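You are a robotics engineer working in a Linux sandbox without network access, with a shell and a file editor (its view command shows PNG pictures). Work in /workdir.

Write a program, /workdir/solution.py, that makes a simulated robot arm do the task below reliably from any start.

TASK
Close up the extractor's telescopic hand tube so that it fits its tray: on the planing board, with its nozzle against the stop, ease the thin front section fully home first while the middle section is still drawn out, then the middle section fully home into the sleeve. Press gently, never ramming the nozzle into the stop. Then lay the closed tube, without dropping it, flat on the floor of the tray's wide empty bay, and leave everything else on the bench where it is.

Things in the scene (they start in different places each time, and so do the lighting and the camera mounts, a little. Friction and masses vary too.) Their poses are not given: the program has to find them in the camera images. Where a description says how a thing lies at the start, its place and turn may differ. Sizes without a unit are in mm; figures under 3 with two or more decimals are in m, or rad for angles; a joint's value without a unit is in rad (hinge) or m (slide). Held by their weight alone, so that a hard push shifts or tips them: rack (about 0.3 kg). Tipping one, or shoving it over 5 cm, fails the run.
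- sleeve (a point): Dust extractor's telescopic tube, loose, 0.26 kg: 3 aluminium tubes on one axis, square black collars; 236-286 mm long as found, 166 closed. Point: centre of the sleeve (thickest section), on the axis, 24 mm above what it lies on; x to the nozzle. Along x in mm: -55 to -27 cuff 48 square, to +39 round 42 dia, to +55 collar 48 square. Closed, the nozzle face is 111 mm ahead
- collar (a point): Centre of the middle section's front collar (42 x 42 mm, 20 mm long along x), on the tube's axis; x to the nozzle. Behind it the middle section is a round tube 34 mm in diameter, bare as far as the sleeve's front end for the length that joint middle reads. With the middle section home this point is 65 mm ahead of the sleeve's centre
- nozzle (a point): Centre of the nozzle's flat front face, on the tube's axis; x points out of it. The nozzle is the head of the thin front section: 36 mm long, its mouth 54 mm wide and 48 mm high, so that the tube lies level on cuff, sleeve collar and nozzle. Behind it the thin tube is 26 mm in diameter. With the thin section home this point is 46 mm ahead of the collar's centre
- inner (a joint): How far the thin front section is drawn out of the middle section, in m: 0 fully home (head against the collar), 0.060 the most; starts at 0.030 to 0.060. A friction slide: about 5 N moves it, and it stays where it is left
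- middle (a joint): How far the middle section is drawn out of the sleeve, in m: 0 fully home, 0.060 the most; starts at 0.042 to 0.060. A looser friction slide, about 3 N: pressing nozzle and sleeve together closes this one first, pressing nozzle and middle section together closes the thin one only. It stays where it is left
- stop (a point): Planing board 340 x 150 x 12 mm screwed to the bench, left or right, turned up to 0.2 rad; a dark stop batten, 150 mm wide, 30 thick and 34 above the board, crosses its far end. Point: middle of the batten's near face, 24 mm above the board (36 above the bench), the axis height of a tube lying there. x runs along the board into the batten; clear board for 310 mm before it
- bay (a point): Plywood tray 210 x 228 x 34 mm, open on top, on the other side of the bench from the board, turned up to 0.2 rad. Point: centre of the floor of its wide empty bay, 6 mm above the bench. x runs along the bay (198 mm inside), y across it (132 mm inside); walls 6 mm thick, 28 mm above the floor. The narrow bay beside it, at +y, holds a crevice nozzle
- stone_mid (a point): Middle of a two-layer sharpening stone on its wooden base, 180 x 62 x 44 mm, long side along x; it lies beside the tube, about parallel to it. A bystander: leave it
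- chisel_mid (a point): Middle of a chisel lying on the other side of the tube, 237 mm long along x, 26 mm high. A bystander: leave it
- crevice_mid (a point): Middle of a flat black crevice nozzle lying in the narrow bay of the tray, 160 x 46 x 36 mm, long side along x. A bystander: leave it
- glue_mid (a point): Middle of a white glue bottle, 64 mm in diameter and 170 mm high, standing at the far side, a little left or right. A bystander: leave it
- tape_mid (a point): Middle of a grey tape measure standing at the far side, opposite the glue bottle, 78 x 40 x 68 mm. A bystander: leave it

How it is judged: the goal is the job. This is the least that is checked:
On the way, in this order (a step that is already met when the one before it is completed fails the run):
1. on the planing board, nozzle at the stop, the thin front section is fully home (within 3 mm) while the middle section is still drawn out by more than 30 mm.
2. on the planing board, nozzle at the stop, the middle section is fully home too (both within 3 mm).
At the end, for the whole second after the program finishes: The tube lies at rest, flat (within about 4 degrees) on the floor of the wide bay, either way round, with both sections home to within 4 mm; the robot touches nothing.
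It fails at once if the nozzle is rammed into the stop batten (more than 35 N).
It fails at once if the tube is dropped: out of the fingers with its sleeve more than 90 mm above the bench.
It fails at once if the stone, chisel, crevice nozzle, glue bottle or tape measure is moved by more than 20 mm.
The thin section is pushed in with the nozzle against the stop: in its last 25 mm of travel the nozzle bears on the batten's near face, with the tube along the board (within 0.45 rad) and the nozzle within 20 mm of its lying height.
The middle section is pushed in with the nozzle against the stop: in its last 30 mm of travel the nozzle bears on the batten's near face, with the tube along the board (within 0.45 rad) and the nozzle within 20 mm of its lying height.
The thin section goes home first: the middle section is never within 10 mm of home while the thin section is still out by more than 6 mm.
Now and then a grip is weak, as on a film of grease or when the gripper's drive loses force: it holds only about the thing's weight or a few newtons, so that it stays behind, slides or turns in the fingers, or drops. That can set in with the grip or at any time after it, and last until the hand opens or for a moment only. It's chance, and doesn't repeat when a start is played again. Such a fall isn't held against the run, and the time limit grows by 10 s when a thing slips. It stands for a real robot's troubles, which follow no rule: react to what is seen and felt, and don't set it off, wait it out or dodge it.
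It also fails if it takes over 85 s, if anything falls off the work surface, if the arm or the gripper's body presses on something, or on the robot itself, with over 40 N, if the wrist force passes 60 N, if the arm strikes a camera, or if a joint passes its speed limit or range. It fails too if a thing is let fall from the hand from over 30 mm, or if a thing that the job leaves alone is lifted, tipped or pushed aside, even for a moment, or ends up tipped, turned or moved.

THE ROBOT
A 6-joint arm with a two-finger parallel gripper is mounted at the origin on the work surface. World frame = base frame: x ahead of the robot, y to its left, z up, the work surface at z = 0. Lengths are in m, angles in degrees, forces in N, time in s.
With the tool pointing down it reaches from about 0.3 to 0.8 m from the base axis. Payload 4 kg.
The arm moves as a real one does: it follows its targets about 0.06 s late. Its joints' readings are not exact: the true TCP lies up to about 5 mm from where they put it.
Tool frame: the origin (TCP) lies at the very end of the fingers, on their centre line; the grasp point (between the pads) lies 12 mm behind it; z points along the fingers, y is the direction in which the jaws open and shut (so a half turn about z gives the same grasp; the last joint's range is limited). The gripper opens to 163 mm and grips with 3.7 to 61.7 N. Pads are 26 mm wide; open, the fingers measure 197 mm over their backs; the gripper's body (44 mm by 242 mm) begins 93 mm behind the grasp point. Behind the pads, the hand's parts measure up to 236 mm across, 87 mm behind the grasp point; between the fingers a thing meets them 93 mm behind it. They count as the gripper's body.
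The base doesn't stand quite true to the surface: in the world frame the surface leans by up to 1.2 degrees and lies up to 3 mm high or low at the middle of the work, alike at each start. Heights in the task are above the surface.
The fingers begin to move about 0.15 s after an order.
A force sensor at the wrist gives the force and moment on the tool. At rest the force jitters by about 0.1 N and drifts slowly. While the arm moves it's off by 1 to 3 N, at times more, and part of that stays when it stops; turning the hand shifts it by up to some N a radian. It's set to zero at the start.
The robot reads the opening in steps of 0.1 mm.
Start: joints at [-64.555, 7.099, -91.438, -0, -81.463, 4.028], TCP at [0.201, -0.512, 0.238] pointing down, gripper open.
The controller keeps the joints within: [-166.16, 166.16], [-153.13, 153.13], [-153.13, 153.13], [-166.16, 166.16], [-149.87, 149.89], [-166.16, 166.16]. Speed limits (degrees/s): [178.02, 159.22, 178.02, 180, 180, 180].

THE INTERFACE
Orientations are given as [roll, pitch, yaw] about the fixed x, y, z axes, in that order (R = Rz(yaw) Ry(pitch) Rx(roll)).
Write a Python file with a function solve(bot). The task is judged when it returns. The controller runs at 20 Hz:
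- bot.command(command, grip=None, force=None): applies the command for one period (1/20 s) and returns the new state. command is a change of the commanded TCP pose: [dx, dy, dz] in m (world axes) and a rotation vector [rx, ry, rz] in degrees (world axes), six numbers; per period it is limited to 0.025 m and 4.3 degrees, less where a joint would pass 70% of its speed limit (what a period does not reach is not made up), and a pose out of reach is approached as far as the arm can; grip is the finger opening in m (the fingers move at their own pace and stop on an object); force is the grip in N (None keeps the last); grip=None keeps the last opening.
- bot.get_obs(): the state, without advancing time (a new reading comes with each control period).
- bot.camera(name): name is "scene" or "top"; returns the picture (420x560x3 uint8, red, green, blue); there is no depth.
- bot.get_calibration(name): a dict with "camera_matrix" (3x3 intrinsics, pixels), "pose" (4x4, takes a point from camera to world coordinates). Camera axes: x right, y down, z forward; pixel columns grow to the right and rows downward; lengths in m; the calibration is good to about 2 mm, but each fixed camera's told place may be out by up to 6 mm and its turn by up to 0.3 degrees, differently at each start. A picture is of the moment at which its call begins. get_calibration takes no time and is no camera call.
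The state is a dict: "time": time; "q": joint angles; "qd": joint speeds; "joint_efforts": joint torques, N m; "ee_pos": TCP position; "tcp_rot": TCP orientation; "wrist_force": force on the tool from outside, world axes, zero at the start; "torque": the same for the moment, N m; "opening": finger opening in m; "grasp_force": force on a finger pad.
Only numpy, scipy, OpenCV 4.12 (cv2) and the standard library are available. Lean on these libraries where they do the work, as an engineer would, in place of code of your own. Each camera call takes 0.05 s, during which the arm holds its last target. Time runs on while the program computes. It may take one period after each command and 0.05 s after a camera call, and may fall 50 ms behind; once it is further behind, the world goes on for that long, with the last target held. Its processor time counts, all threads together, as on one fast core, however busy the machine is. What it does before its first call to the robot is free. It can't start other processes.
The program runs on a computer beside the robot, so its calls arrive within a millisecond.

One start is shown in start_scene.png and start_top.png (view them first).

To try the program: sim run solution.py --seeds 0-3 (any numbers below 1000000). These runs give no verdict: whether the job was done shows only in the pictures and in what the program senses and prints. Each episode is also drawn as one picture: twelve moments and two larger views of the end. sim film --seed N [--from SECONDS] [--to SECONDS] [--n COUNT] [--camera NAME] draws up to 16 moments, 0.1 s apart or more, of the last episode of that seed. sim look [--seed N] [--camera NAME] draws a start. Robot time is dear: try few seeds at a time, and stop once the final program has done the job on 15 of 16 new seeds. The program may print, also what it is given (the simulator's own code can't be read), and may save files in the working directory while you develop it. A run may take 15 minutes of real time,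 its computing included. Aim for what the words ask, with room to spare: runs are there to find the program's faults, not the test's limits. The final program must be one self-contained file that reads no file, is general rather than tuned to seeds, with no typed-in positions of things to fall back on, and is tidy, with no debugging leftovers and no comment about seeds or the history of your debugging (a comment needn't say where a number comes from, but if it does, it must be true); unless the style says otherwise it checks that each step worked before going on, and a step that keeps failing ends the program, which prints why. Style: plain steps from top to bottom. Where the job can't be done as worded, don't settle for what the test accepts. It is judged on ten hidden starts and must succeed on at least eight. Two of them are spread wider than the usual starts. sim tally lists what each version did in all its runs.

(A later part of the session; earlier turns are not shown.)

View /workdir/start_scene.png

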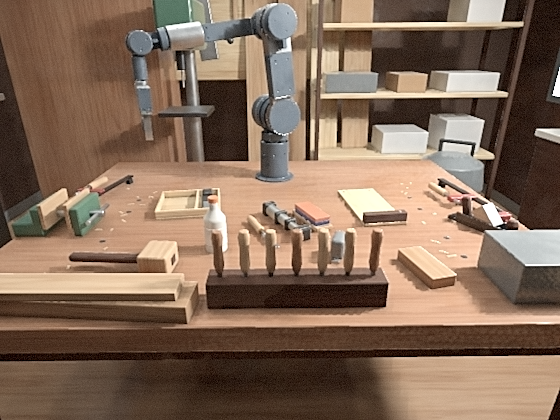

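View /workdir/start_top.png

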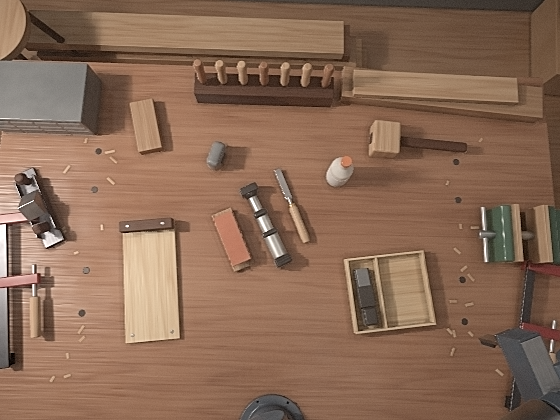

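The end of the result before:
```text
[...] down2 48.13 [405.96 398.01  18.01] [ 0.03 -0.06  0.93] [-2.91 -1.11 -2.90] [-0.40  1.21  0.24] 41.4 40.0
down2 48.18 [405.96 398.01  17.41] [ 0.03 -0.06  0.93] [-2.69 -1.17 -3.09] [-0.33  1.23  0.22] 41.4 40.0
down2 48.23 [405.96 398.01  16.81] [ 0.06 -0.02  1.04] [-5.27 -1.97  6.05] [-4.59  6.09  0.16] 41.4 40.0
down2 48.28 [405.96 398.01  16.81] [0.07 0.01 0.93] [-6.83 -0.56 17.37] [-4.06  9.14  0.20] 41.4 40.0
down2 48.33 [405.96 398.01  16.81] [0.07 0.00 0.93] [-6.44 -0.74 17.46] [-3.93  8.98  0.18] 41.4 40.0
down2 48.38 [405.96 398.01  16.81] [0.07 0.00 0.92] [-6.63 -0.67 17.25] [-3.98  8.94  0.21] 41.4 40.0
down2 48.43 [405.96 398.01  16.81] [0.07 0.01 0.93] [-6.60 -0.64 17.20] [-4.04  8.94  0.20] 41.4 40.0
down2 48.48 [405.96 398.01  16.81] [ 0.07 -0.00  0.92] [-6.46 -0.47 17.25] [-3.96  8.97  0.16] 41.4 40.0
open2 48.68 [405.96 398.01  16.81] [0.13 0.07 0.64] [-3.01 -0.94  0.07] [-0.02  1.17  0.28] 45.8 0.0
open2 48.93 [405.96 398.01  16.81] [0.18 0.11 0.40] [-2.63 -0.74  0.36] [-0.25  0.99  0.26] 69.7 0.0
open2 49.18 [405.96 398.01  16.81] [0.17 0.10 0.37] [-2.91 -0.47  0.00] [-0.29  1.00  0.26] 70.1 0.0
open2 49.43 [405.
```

View /workdir/pics/film_13_0.png

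```bash
cd /workdir; cp log.pk log0.pk; cat > pp.py <<'E'
import pickle,numpy as np,cv2
log,pics=pickle.load(open('log.pk','rb'))
r=[]
for n,p in pics.items():
    r.append(np.hstack([cv2.resize(p['top'][0][0][130:400,50:470],None,fx=2,fy=2,interpolation=cv2.INTER_CUBIC),cv2.resize(p['scene'][0][0][70:250,120:460],None,fx=3,fy=3,interpolation=cv2.INTER_CUBIC)]))
cv2.imwrite('p.png',np.vstack(r[:3])[...,::-1]);cv2.imwrite('p2.png',np.vstack(r[3:])[...,::-1])
E
python3 pp.py
```

View /workdir/p.png

View /workdir/p2.png

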